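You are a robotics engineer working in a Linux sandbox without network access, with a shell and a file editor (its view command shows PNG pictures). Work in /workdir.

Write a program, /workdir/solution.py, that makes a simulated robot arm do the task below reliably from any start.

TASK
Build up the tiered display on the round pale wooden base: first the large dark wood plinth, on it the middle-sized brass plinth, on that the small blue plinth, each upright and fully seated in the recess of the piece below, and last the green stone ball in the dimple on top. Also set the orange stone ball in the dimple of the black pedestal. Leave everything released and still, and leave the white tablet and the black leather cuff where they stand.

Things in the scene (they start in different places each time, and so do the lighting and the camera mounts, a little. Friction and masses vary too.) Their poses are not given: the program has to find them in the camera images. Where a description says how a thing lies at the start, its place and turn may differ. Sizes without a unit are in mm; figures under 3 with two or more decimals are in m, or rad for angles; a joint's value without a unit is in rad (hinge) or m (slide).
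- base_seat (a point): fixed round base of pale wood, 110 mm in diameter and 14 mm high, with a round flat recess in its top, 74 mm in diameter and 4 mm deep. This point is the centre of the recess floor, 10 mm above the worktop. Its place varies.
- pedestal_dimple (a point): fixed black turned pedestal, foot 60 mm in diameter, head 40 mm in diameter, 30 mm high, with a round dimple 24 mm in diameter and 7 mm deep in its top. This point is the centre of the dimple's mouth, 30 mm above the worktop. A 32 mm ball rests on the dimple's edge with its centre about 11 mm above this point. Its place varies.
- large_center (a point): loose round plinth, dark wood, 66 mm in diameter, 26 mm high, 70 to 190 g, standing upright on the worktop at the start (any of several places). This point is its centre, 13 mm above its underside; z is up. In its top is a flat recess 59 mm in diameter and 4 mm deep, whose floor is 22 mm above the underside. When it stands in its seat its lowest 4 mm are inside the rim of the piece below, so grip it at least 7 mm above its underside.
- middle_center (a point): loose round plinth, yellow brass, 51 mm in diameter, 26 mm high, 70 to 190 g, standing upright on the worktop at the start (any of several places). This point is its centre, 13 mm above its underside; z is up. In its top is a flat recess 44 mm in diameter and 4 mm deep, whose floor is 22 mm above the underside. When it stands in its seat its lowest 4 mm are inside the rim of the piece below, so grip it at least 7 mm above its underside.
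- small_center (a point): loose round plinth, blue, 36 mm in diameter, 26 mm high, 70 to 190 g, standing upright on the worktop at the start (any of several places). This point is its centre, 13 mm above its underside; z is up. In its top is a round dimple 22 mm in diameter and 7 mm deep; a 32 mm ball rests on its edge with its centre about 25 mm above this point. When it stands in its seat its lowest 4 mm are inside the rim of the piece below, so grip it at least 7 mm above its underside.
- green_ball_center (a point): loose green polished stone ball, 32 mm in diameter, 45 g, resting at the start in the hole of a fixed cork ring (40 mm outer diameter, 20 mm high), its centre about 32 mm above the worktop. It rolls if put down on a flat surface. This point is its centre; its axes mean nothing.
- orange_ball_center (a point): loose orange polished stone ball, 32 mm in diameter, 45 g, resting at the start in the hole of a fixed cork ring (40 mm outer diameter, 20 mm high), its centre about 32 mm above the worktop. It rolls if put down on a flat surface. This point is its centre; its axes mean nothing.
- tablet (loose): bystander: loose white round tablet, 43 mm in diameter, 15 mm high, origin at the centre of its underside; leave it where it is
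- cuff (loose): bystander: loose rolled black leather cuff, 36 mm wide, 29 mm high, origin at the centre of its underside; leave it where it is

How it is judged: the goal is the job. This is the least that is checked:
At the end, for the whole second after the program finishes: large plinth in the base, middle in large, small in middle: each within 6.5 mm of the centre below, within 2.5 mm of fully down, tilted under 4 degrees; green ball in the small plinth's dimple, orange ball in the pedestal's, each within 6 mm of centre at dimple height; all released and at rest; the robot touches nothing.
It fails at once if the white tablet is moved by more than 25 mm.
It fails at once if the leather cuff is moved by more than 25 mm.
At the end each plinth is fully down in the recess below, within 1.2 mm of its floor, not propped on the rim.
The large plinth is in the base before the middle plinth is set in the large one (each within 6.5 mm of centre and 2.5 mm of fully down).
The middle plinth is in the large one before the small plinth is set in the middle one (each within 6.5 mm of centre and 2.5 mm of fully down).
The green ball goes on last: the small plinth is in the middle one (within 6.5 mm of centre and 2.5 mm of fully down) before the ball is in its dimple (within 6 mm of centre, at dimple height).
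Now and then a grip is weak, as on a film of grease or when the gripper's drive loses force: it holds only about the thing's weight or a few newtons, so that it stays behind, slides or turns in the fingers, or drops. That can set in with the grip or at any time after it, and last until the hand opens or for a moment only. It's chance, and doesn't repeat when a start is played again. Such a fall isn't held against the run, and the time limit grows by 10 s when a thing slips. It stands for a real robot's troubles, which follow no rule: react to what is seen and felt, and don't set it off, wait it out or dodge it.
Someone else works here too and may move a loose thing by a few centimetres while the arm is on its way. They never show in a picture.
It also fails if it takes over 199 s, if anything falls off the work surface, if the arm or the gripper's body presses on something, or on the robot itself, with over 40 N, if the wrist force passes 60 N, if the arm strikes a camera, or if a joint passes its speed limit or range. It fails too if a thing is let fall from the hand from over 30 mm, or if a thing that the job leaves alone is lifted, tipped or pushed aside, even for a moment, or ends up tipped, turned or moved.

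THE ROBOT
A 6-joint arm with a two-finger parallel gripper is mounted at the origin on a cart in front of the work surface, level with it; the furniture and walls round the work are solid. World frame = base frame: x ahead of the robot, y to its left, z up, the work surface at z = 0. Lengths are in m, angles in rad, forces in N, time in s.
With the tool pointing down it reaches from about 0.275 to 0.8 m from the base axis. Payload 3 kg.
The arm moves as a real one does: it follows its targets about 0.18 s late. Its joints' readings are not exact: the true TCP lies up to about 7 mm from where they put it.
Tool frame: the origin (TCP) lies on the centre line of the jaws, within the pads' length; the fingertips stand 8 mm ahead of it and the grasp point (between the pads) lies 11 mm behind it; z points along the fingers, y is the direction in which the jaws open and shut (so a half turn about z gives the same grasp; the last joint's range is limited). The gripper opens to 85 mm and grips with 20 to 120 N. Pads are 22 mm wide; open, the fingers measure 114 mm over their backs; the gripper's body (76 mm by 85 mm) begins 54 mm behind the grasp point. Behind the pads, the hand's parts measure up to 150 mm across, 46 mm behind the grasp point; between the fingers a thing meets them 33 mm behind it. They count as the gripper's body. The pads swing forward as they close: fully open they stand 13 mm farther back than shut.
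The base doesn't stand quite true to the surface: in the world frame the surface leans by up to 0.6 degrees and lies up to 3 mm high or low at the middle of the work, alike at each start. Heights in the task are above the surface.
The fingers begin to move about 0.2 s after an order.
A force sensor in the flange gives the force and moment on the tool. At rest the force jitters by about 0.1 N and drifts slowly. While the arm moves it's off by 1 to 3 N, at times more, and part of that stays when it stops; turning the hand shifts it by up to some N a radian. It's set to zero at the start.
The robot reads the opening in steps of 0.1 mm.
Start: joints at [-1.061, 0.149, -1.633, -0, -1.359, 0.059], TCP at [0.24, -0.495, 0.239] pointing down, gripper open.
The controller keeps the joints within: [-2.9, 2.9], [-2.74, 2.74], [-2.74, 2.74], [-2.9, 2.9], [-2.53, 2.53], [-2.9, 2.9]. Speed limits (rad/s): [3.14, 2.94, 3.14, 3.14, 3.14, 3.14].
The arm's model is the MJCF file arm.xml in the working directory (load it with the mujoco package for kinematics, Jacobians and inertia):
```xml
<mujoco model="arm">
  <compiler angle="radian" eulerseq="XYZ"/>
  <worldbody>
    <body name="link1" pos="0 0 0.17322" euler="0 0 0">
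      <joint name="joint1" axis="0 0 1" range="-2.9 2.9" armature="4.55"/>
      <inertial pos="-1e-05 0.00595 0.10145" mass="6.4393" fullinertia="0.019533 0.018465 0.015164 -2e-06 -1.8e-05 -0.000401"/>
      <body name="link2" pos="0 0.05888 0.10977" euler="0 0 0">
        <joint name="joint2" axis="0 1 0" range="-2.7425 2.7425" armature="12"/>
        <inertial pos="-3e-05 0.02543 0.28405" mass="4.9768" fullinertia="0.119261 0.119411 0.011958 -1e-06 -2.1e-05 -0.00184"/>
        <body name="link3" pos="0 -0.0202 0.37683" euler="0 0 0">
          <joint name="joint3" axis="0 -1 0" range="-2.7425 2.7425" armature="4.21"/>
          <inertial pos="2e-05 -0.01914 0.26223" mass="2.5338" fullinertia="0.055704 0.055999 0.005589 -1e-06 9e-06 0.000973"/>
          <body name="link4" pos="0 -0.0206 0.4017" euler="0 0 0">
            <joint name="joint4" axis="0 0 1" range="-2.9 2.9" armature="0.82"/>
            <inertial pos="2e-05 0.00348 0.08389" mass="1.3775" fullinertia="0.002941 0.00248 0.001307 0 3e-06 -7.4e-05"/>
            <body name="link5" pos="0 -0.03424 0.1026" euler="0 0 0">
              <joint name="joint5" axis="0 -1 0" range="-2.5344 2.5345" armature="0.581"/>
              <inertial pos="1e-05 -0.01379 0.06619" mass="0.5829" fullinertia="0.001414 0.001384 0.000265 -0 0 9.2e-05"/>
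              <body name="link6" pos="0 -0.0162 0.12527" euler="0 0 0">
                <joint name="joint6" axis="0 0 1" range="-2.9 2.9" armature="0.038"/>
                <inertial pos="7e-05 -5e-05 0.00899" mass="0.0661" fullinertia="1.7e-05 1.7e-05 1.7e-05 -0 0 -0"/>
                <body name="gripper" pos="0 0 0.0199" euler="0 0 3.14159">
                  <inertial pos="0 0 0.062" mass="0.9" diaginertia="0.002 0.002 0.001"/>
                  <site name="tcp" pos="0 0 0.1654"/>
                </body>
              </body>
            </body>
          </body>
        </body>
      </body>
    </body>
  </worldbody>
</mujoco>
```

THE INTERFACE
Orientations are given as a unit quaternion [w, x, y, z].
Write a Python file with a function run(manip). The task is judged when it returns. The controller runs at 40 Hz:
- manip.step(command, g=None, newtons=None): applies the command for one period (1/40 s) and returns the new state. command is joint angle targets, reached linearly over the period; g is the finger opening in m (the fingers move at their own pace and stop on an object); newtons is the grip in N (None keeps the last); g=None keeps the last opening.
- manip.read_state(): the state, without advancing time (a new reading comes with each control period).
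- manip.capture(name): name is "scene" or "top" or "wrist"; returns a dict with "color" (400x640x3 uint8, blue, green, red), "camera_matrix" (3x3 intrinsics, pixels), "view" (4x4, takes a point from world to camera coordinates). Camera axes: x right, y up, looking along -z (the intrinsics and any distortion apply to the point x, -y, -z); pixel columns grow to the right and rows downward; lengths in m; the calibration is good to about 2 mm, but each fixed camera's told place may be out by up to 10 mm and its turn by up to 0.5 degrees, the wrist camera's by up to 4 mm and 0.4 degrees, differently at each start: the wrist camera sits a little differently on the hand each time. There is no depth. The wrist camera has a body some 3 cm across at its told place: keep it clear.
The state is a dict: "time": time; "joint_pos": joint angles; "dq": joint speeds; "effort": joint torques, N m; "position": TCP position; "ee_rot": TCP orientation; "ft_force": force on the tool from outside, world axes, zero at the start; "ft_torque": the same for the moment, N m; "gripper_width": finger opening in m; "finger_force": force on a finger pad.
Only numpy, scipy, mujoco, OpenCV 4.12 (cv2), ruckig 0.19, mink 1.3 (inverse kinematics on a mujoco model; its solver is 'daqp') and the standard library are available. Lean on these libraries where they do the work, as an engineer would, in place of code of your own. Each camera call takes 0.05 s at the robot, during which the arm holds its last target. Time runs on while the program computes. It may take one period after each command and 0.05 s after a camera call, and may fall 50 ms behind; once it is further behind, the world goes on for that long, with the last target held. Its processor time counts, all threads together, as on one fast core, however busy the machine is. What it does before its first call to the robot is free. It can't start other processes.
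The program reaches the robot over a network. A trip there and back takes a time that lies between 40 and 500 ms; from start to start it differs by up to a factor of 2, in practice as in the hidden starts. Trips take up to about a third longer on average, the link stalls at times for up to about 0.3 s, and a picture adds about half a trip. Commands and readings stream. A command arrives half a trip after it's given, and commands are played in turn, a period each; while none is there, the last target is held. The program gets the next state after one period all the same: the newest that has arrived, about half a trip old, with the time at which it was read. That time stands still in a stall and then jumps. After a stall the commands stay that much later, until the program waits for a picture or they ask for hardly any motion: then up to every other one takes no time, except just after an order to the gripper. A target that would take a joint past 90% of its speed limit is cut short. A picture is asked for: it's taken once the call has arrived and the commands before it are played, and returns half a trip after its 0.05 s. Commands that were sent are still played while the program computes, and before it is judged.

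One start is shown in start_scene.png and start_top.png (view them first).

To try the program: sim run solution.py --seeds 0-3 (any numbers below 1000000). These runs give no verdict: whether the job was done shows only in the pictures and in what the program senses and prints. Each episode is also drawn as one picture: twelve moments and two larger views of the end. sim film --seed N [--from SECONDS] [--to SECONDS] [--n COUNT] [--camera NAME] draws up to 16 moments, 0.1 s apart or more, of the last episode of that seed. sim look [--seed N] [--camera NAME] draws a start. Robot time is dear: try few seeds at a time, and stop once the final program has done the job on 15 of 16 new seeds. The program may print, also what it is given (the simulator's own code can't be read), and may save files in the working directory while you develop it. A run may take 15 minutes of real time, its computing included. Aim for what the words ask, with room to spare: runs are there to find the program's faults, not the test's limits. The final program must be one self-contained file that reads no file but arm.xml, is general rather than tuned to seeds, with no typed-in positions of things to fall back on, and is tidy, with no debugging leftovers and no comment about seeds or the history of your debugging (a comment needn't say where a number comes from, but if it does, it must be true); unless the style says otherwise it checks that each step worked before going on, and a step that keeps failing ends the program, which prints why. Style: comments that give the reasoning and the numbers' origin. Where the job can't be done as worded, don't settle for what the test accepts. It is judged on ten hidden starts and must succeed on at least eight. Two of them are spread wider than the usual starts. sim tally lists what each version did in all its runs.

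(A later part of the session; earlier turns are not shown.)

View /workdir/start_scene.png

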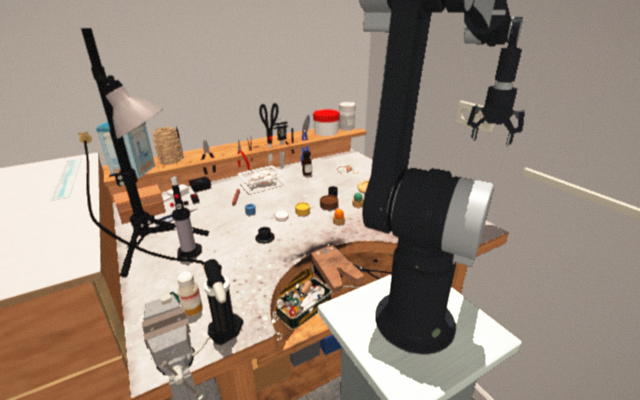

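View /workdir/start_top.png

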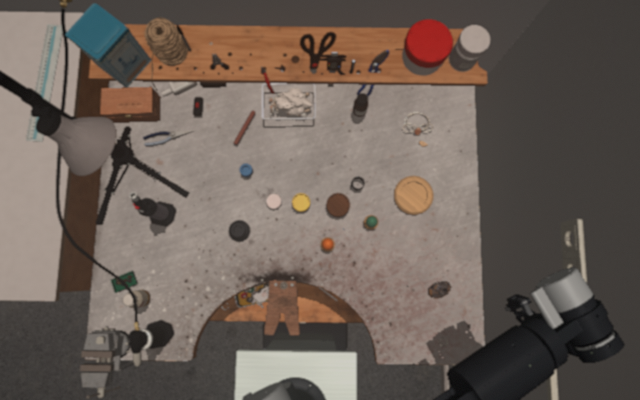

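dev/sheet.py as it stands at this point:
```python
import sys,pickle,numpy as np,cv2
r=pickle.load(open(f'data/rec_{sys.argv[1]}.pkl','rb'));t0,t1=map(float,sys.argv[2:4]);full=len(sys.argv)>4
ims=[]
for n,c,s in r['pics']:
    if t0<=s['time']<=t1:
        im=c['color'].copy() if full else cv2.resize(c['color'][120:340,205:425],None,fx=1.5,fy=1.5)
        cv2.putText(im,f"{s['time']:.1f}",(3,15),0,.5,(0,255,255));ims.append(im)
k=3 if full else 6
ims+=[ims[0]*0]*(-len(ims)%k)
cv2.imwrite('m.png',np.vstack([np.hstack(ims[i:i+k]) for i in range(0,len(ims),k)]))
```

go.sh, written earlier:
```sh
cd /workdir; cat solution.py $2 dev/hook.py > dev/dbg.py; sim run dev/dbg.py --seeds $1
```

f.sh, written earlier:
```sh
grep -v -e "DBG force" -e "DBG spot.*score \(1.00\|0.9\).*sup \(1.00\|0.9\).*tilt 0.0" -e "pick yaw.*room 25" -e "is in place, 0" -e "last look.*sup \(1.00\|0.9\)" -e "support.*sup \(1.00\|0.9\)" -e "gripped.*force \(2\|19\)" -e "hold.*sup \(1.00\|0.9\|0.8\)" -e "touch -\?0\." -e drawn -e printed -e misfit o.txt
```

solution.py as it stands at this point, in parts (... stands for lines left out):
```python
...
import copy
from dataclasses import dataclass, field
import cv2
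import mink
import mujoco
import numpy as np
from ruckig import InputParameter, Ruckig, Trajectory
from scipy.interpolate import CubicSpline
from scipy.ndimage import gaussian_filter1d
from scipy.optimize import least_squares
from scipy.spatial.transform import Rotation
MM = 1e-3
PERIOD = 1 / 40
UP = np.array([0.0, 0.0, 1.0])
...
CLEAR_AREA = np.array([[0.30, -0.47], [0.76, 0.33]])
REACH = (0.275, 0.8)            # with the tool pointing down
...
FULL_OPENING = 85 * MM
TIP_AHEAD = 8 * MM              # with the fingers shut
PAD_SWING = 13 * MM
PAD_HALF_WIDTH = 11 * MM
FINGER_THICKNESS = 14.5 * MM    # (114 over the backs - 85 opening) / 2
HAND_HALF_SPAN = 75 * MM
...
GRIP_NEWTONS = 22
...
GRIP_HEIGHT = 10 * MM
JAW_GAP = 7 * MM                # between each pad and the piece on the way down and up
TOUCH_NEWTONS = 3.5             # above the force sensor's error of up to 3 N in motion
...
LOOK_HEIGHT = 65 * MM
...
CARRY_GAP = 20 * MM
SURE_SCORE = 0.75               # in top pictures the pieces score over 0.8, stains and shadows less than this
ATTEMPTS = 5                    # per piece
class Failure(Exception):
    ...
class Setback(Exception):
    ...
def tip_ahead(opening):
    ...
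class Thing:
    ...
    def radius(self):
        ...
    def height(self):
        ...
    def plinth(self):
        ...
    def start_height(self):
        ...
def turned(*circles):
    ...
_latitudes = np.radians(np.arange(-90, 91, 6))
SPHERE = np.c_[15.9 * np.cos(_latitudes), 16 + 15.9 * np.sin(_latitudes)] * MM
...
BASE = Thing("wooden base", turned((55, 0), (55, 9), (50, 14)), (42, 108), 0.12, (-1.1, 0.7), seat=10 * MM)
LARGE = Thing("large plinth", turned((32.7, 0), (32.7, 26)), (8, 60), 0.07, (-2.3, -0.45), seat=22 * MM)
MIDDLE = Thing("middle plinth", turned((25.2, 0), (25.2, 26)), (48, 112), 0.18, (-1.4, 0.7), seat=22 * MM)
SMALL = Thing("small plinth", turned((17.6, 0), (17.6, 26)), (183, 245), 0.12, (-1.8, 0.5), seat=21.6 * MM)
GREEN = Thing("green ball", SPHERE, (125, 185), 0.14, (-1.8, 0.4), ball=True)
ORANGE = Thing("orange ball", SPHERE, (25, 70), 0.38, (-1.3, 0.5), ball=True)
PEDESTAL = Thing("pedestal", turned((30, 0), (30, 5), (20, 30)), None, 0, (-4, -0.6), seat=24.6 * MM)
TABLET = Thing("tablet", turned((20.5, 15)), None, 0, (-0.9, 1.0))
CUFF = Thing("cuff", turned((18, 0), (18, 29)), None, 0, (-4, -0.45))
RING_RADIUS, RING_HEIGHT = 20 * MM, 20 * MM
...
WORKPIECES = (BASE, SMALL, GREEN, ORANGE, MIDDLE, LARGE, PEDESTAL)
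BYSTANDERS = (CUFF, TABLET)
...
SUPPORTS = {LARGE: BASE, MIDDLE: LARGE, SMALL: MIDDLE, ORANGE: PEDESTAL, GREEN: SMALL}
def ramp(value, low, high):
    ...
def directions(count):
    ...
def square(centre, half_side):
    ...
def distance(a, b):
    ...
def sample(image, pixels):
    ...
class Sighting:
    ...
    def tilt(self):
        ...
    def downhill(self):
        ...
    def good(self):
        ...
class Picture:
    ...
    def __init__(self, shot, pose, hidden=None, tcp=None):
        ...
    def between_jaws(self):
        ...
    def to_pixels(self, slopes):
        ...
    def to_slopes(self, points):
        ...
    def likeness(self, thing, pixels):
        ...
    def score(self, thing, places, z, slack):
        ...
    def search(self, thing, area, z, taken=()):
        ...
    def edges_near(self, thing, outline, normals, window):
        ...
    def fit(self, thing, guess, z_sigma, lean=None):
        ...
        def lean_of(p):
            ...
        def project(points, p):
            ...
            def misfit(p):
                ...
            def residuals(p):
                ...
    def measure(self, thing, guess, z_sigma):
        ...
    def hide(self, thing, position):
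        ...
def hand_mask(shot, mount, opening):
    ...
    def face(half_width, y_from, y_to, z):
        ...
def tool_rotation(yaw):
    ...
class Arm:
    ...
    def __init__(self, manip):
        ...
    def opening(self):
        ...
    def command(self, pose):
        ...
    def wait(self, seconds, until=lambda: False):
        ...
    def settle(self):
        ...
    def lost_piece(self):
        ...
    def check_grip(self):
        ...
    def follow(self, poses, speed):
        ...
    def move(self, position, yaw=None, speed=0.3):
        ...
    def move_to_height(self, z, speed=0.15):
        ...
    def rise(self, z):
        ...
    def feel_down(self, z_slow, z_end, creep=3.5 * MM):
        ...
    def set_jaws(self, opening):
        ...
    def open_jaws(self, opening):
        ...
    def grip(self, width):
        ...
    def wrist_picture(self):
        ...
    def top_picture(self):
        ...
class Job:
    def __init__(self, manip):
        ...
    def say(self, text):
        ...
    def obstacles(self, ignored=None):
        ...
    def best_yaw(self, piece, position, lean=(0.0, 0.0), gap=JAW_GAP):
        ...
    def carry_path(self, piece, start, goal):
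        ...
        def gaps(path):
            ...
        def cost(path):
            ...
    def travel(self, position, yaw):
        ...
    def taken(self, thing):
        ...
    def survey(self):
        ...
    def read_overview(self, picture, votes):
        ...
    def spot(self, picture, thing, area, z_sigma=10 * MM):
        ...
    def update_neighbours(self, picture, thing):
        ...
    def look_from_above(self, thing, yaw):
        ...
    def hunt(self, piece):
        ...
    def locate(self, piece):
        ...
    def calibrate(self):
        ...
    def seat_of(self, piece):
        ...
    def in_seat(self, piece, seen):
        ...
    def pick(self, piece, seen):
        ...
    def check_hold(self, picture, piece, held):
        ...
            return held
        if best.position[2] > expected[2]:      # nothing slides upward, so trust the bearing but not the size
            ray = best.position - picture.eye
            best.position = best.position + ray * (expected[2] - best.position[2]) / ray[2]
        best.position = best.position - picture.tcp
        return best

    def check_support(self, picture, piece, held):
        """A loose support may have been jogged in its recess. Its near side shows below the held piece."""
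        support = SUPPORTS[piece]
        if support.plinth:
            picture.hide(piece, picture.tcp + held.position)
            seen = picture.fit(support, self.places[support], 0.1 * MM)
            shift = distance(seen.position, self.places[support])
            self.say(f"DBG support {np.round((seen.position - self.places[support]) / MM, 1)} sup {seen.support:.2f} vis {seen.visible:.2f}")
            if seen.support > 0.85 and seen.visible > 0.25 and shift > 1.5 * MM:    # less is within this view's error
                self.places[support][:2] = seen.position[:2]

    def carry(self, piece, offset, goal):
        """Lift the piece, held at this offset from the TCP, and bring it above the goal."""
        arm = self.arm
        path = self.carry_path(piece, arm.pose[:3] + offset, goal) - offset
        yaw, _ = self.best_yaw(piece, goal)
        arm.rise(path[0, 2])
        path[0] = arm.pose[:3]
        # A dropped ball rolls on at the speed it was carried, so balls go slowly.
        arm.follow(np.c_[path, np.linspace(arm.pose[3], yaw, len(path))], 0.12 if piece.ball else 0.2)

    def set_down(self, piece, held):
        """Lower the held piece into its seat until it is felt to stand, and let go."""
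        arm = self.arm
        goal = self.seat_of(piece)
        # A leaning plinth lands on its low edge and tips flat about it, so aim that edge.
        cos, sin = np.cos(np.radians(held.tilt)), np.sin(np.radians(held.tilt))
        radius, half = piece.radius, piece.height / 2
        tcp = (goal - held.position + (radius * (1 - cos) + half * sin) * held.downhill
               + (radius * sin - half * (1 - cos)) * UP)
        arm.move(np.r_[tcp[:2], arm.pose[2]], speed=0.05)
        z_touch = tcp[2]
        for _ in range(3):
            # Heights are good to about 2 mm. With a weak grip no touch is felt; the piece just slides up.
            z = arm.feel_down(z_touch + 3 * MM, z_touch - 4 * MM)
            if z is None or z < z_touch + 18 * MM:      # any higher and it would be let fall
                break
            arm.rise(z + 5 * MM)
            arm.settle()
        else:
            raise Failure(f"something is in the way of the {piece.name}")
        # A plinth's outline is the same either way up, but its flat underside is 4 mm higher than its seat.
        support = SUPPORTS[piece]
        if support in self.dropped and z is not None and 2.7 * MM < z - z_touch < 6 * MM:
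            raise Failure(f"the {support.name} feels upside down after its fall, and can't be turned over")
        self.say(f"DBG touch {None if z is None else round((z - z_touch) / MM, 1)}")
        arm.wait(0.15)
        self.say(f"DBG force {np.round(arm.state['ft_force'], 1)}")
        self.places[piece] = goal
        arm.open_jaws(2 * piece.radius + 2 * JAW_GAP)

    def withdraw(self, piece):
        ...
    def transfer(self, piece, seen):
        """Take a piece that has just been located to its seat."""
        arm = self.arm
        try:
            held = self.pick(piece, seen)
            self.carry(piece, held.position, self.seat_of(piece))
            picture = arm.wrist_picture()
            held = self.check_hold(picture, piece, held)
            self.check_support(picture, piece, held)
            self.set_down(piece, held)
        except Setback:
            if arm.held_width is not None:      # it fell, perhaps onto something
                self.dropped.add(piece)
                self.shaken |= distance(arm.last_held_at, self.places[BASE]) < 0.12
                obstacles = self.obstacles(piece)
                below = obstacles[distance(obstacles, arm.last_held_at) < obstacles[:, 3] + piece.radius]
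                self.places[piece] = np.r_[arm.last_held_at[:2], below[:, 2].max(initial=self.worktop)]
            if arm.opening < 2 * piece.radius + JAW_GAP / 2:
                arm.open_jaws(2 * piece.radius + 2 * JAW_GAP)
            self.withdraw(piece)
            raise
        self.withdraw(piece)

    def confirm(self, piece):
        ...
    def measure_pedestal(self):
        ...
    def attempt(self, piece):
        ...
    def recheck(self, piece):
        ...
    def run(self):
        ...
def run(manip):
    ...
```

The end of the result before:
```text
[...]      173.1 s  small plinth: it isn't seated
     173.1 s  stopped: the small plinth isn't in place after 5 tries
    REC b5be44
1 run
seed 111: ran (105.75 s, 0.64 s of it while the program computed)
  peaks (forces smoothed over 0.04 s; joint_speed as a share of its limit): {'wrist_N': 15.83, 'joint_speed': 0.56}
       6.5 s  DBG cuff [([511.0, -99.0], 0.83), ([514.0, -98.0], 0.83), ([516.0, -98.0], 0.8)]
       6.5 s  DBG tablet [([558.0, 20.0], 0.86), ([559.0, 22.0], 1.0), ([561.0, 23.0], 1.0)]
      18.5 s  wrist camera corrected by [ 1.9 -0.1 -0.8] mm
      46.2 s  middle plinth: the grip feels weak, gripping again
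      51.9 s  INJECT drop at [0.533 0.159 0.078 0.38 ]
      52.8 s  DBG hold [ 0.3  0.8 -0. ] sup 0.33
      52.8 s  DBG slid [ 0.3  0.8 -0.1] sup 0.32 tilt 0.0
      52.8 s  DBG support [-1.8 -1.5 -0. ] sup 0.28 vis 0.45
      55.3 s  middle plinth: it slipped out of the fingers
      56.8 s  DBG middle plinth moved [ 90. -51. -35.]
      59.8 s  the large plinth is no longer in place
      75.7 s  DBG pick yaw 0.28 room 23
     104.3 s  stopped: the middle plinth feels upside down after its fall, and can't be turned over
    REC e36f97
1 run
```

```bash
cd /workdir; sed -n '/ 55.3/,/ 78/p' o.txt | head -24; python dev/sheet.py b5be44 111 175; cp m.png a.png; python dev/sheet.py e36f97 52 75
```

View /workdir/a.png

View /workdir/m.png

```text
      55.3 s  middle plinth: it slipped out of the fingers
      56.8 s  DBG spot middle plinth score 1.00 [585.5 134.8  -2. ] sup 1.00 vis 1.00 tilt 0.0
      56.8 s  DBG middle plinth moved [ 90. -51. -35.]
      58.3 s  DBG spot middle plinth score 1.00 [584.1 134.4  -1.7] sup 1.00 vis 1.00 tilt 0.0
      59.8 s  DBG spot large plinth score 1.00 [481.7 196.6   7.7] sup 0.99 vis 1.00 tilt 0.0
      59.8 s  the large plinth is no longer in place
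      60.6 s  DBG spot large plinth score 1.00 [481.8 196.7   8. ] sup 0.99 vis 1.00 tilt 0.0
      60.6 s  DBG pick yaw 0.29 room 25
      62.2 s  DBG last look [-0.6 -0.2  0.1] sup 0.98
      64.9 s  DBG gripped 65.0 force 22.9
      67.1 s  DBG hold [-0.8 -0.3 -0.1] sup 0.93
      70.8 s  DBG touch 0.7
      70.9 s  DBG force [-3.7  2.3 12.1]
      74.2 s  DBG spot large plinth score 1.00 [484.6 193.8   7.7] sup 0.96 vis 1.00 tilt 0.0
      74.2 s  the large plinth is in place, 0.3 mm off centre
      75.7 s  DBG spot middle plinth score 1.00 [584.1 134.4  -1.8] sup 1.00 vis 1.00 tilt 0.0
      75.7 s  DBG pick yaw 0.28 room 23
      77.3 s  DBG last look [-0.5 -0.   0.2] sup 0.99
      80.1 s  DBG gripped 50.2 force 22.7
      83.4 s  DBG hold [-0.4 -0.2  0.4] sup 0.94
      83.4 s  DBG support [-0.3 -0.1  0. ] sup 0.95 vis 0.47
      86.9 s  DBG touch -0.1
      87.0 s  DBG force [-1.8  0.9  2.8]
      90.4 s  DBG spot middle plinth score 0.91 [484.9 194.   29.7] sup 0.95 vis 1.00 tilt 0.0
```

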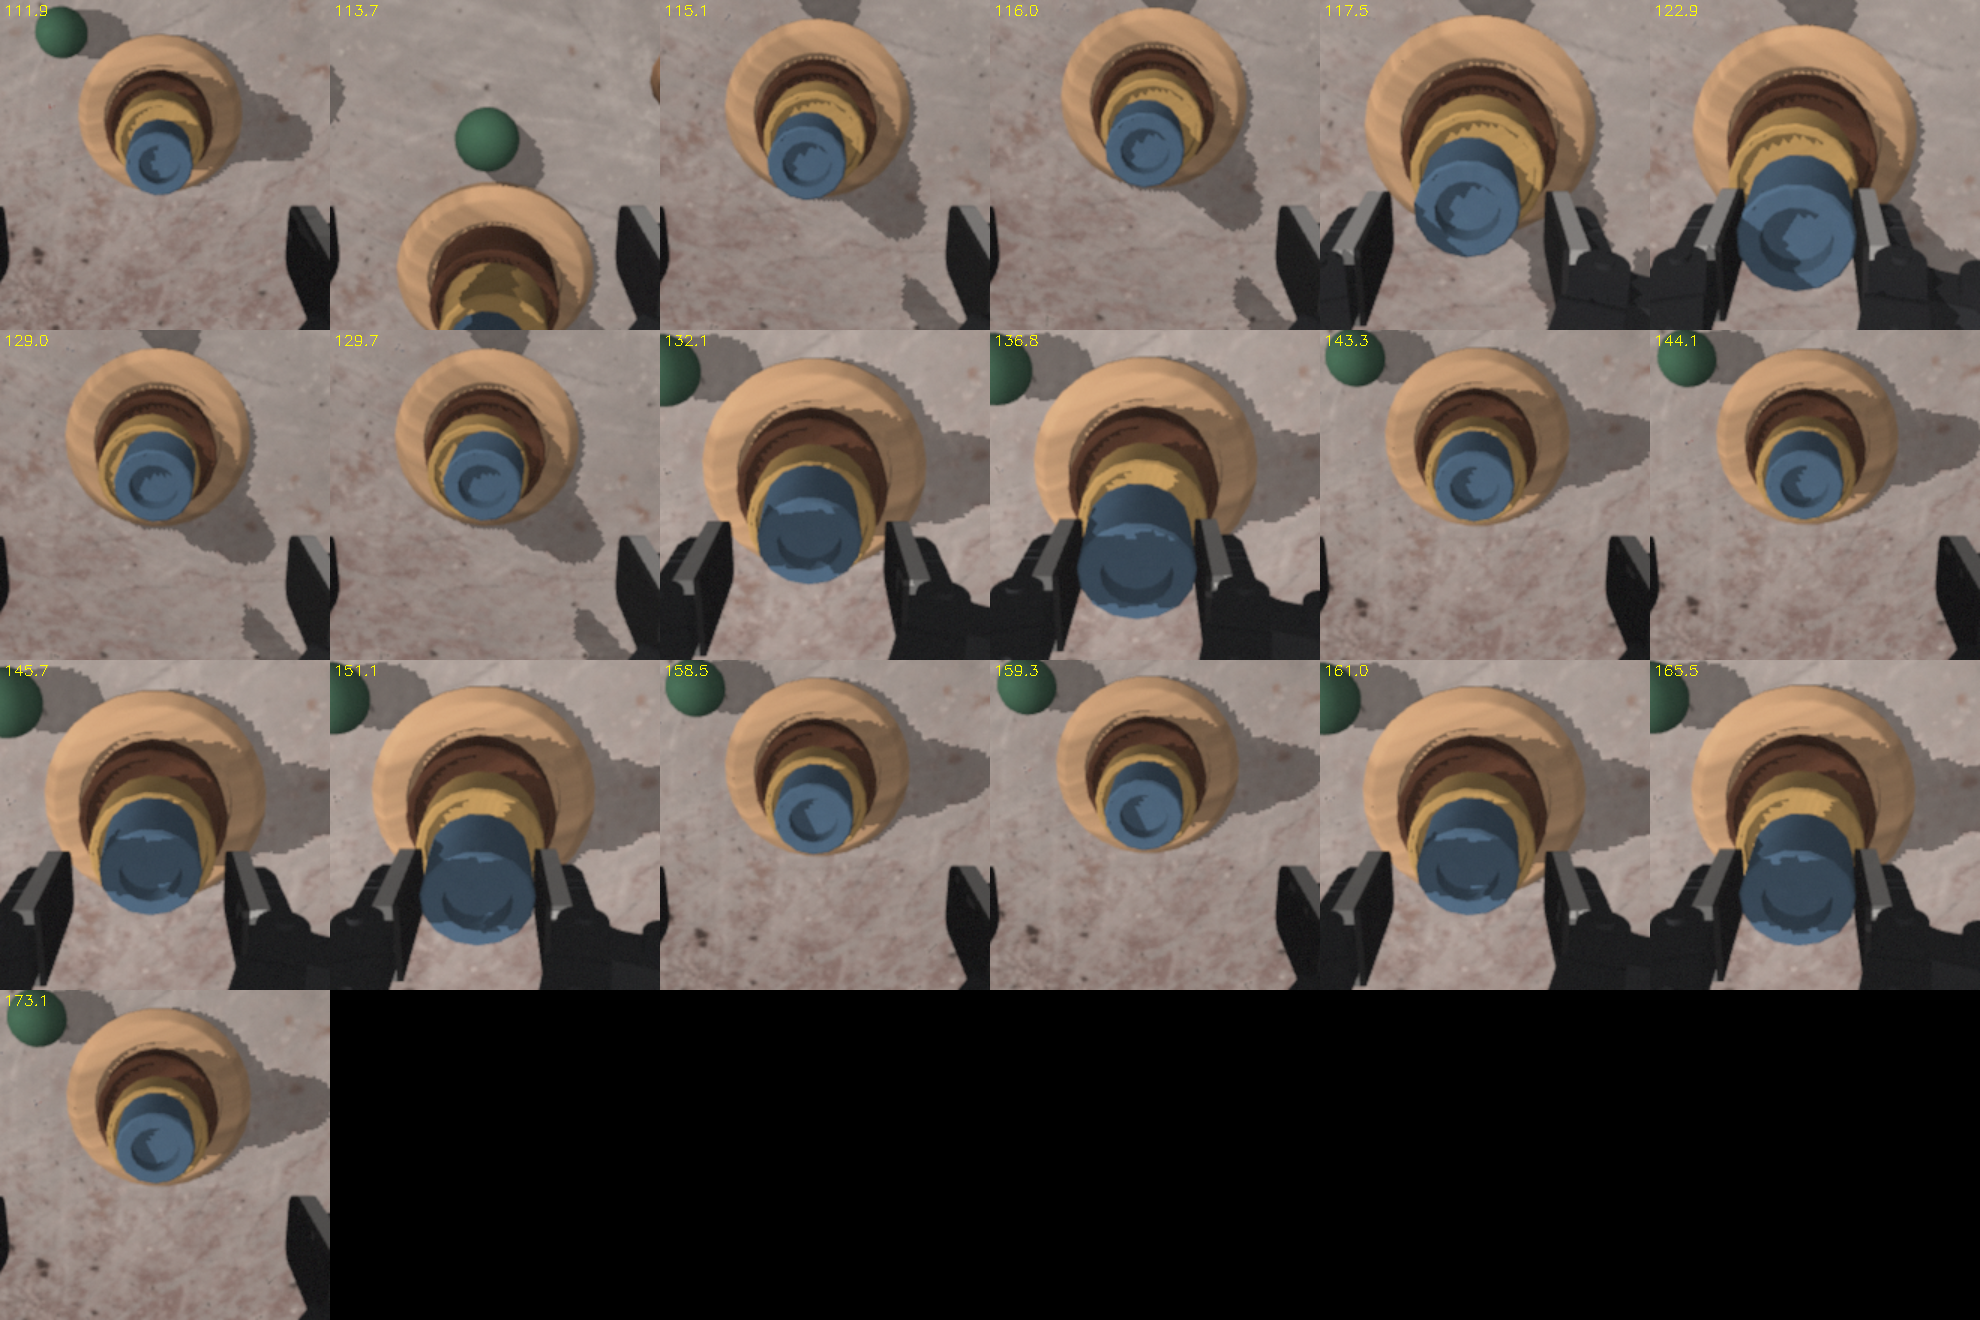

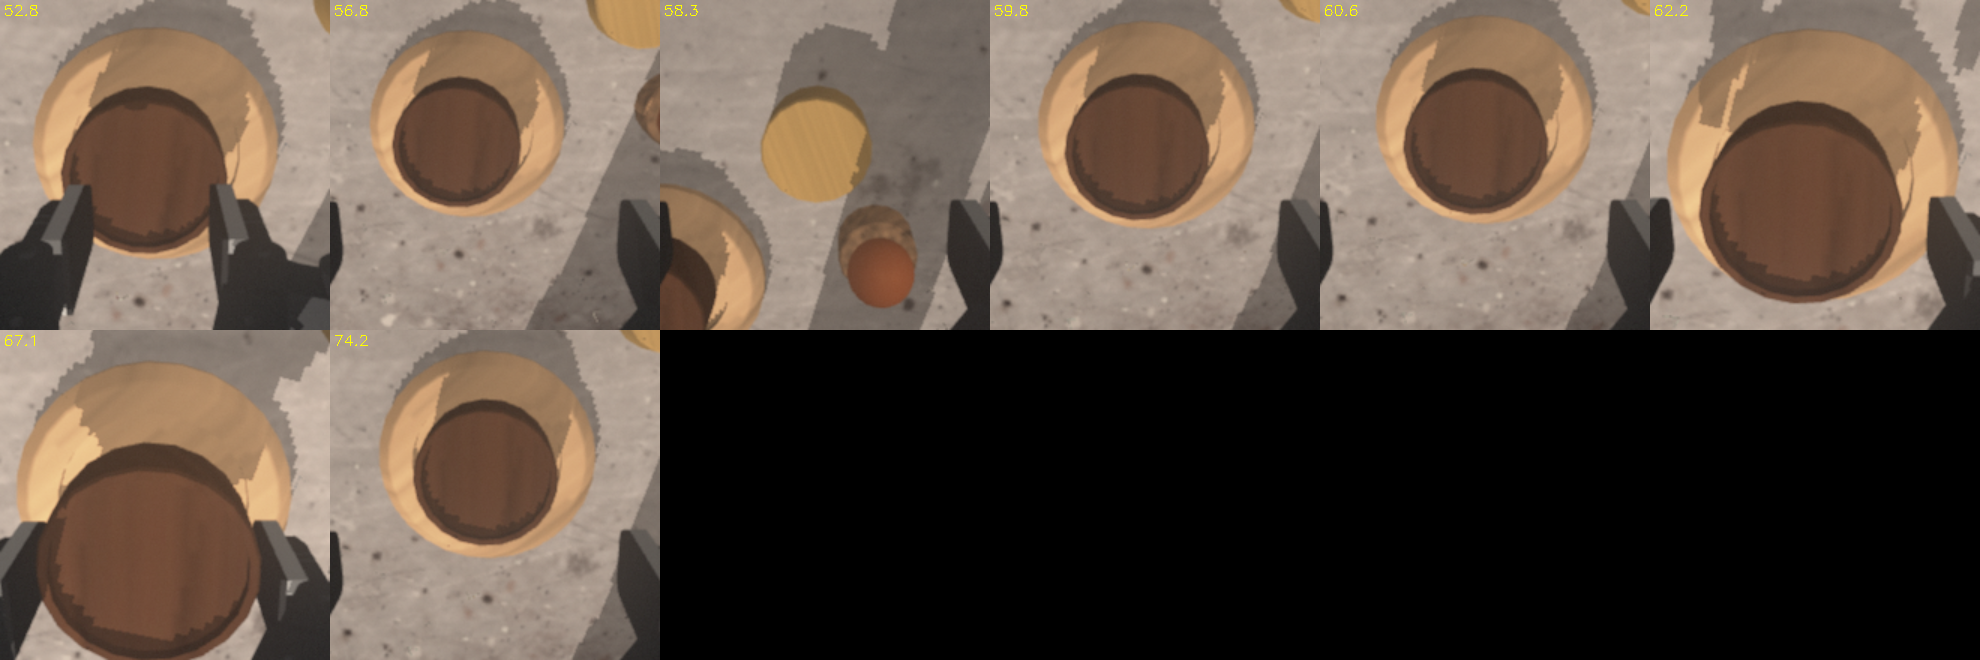

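```bash
cd /workdir; python - <<'E'
exec(open('dev/ed.py').read())
between("    def check_support(","    def carry(",'''    def check_support(self, picture, piece, held):
        """A loose support may have been jogged in its recess, and that in the one below.
        Its near side shows beneath the held piece. Returns whether it was seen there."""
        support = SUPPORTS[piece]
        if not support.plinth:
            return True
        picture.hide(piece, picture.tcp + held.position)
        place = self.places[support]
        seen = picture.fit(support, place, 0.1 * MM)
        if seen.support < 0.85:
            guesses = np.concatenate([4 * MM * directions(6), 8 * MM * directions(10)])
            seen = max((picture.fit(support, place + np.r_[guess, 0], 0.1 * MM) for guess in guesses),
                       key=lambda fit: fit.support * min(fit.visible, 0.3))
        self.say(f"DBG support {np.round((seen.position - place) / MM, 1)} sup {seen.support:.2f} vis {seen.visible:.2f}")
        found = seen.support > 0.8 and seen.visible > 0.25
        if found and distance(seen.position, place) > 1 * MM:       # less is within this view's error
            place[:2] = seen.position[:2]
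        return found

''')
rep('''            self.check_support(picture, piece, held)
            self.set_down(piece, held)''','''            self.set_down(piece, held, aligned=self.check_support(picture, piece, held))''')
rep("def set_down(self, piece, held):","def set_down(self, piece, held, aligned):")
rep("""is felt to stand, and let go.\"\"\"""","""is felt to stand, and let go.
        aligned tells that the support was seen to be right beneath it.\"\"\"""")
rep("if support in self.dropped and z is not None and","if support in self.dropped and aligned and z is not None and")
save()
E
cp solution.py dev/sol_dbg.py
sed "s/DROPS/dict(green=45)/" dev/drop.py > dev/d1.py; sh dev/go.sh 110 dev/d1.py > o.txt; sh dev/f.sh; grep "DBG support" o.txt
```

```text
seed 110: ran (136.77 s, 0.46 s of it while the program computed)
  peaks (forces smoothed over 0.04 s; joint_speed as a share of its limit): {'wrist_N': 17.22, 'joint_speed': 0.56}
       6.8 s  DBG cuff [([514.0, -104.0], 0.74), ([515.0, -104.0], 0.87), ([517.0, -105.0], 0.72)]
       6.8 s  DBG tablet [([523.0, 86.0], 0.77), ([524.0, 87.0], 0.92), ([525.0, 87.0], 1.0)]
      19.9 s  wrist camera corrected by [2.9 0.5 0.7] mm
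      90.0 s  DBG hold [-0.8  0.3  0.6] sup 0.70
      90.0 s  DBG slid [ 0.5 -0.1  2.8] sup 0.98 tilt 0.0
     107.6 s  INJECT drop at [ 0.511 -0.276  0.114 -0.164]
     110.4 s  green ball: it slipped out of the fingers
     112.0 s  DBG green ball moved [ 73.  -2. -81.]
     116.7 s  DBG pick yaw -0.11 room 20
     128.7 s  DBG touch -1.1
     135.1 s  done
    REC b5be44
1 run
      48.6 s  DBG support [-0.2  0.2  0. ] sup 0.96 vis 0.47
      68.8 s  DBG support [-0.4 -0.   0. ] sup 0.98 vis 0.47
     124.9 s  DBG support [-0.3  0.1  0. ] sup 0.98 vis 0.43
```

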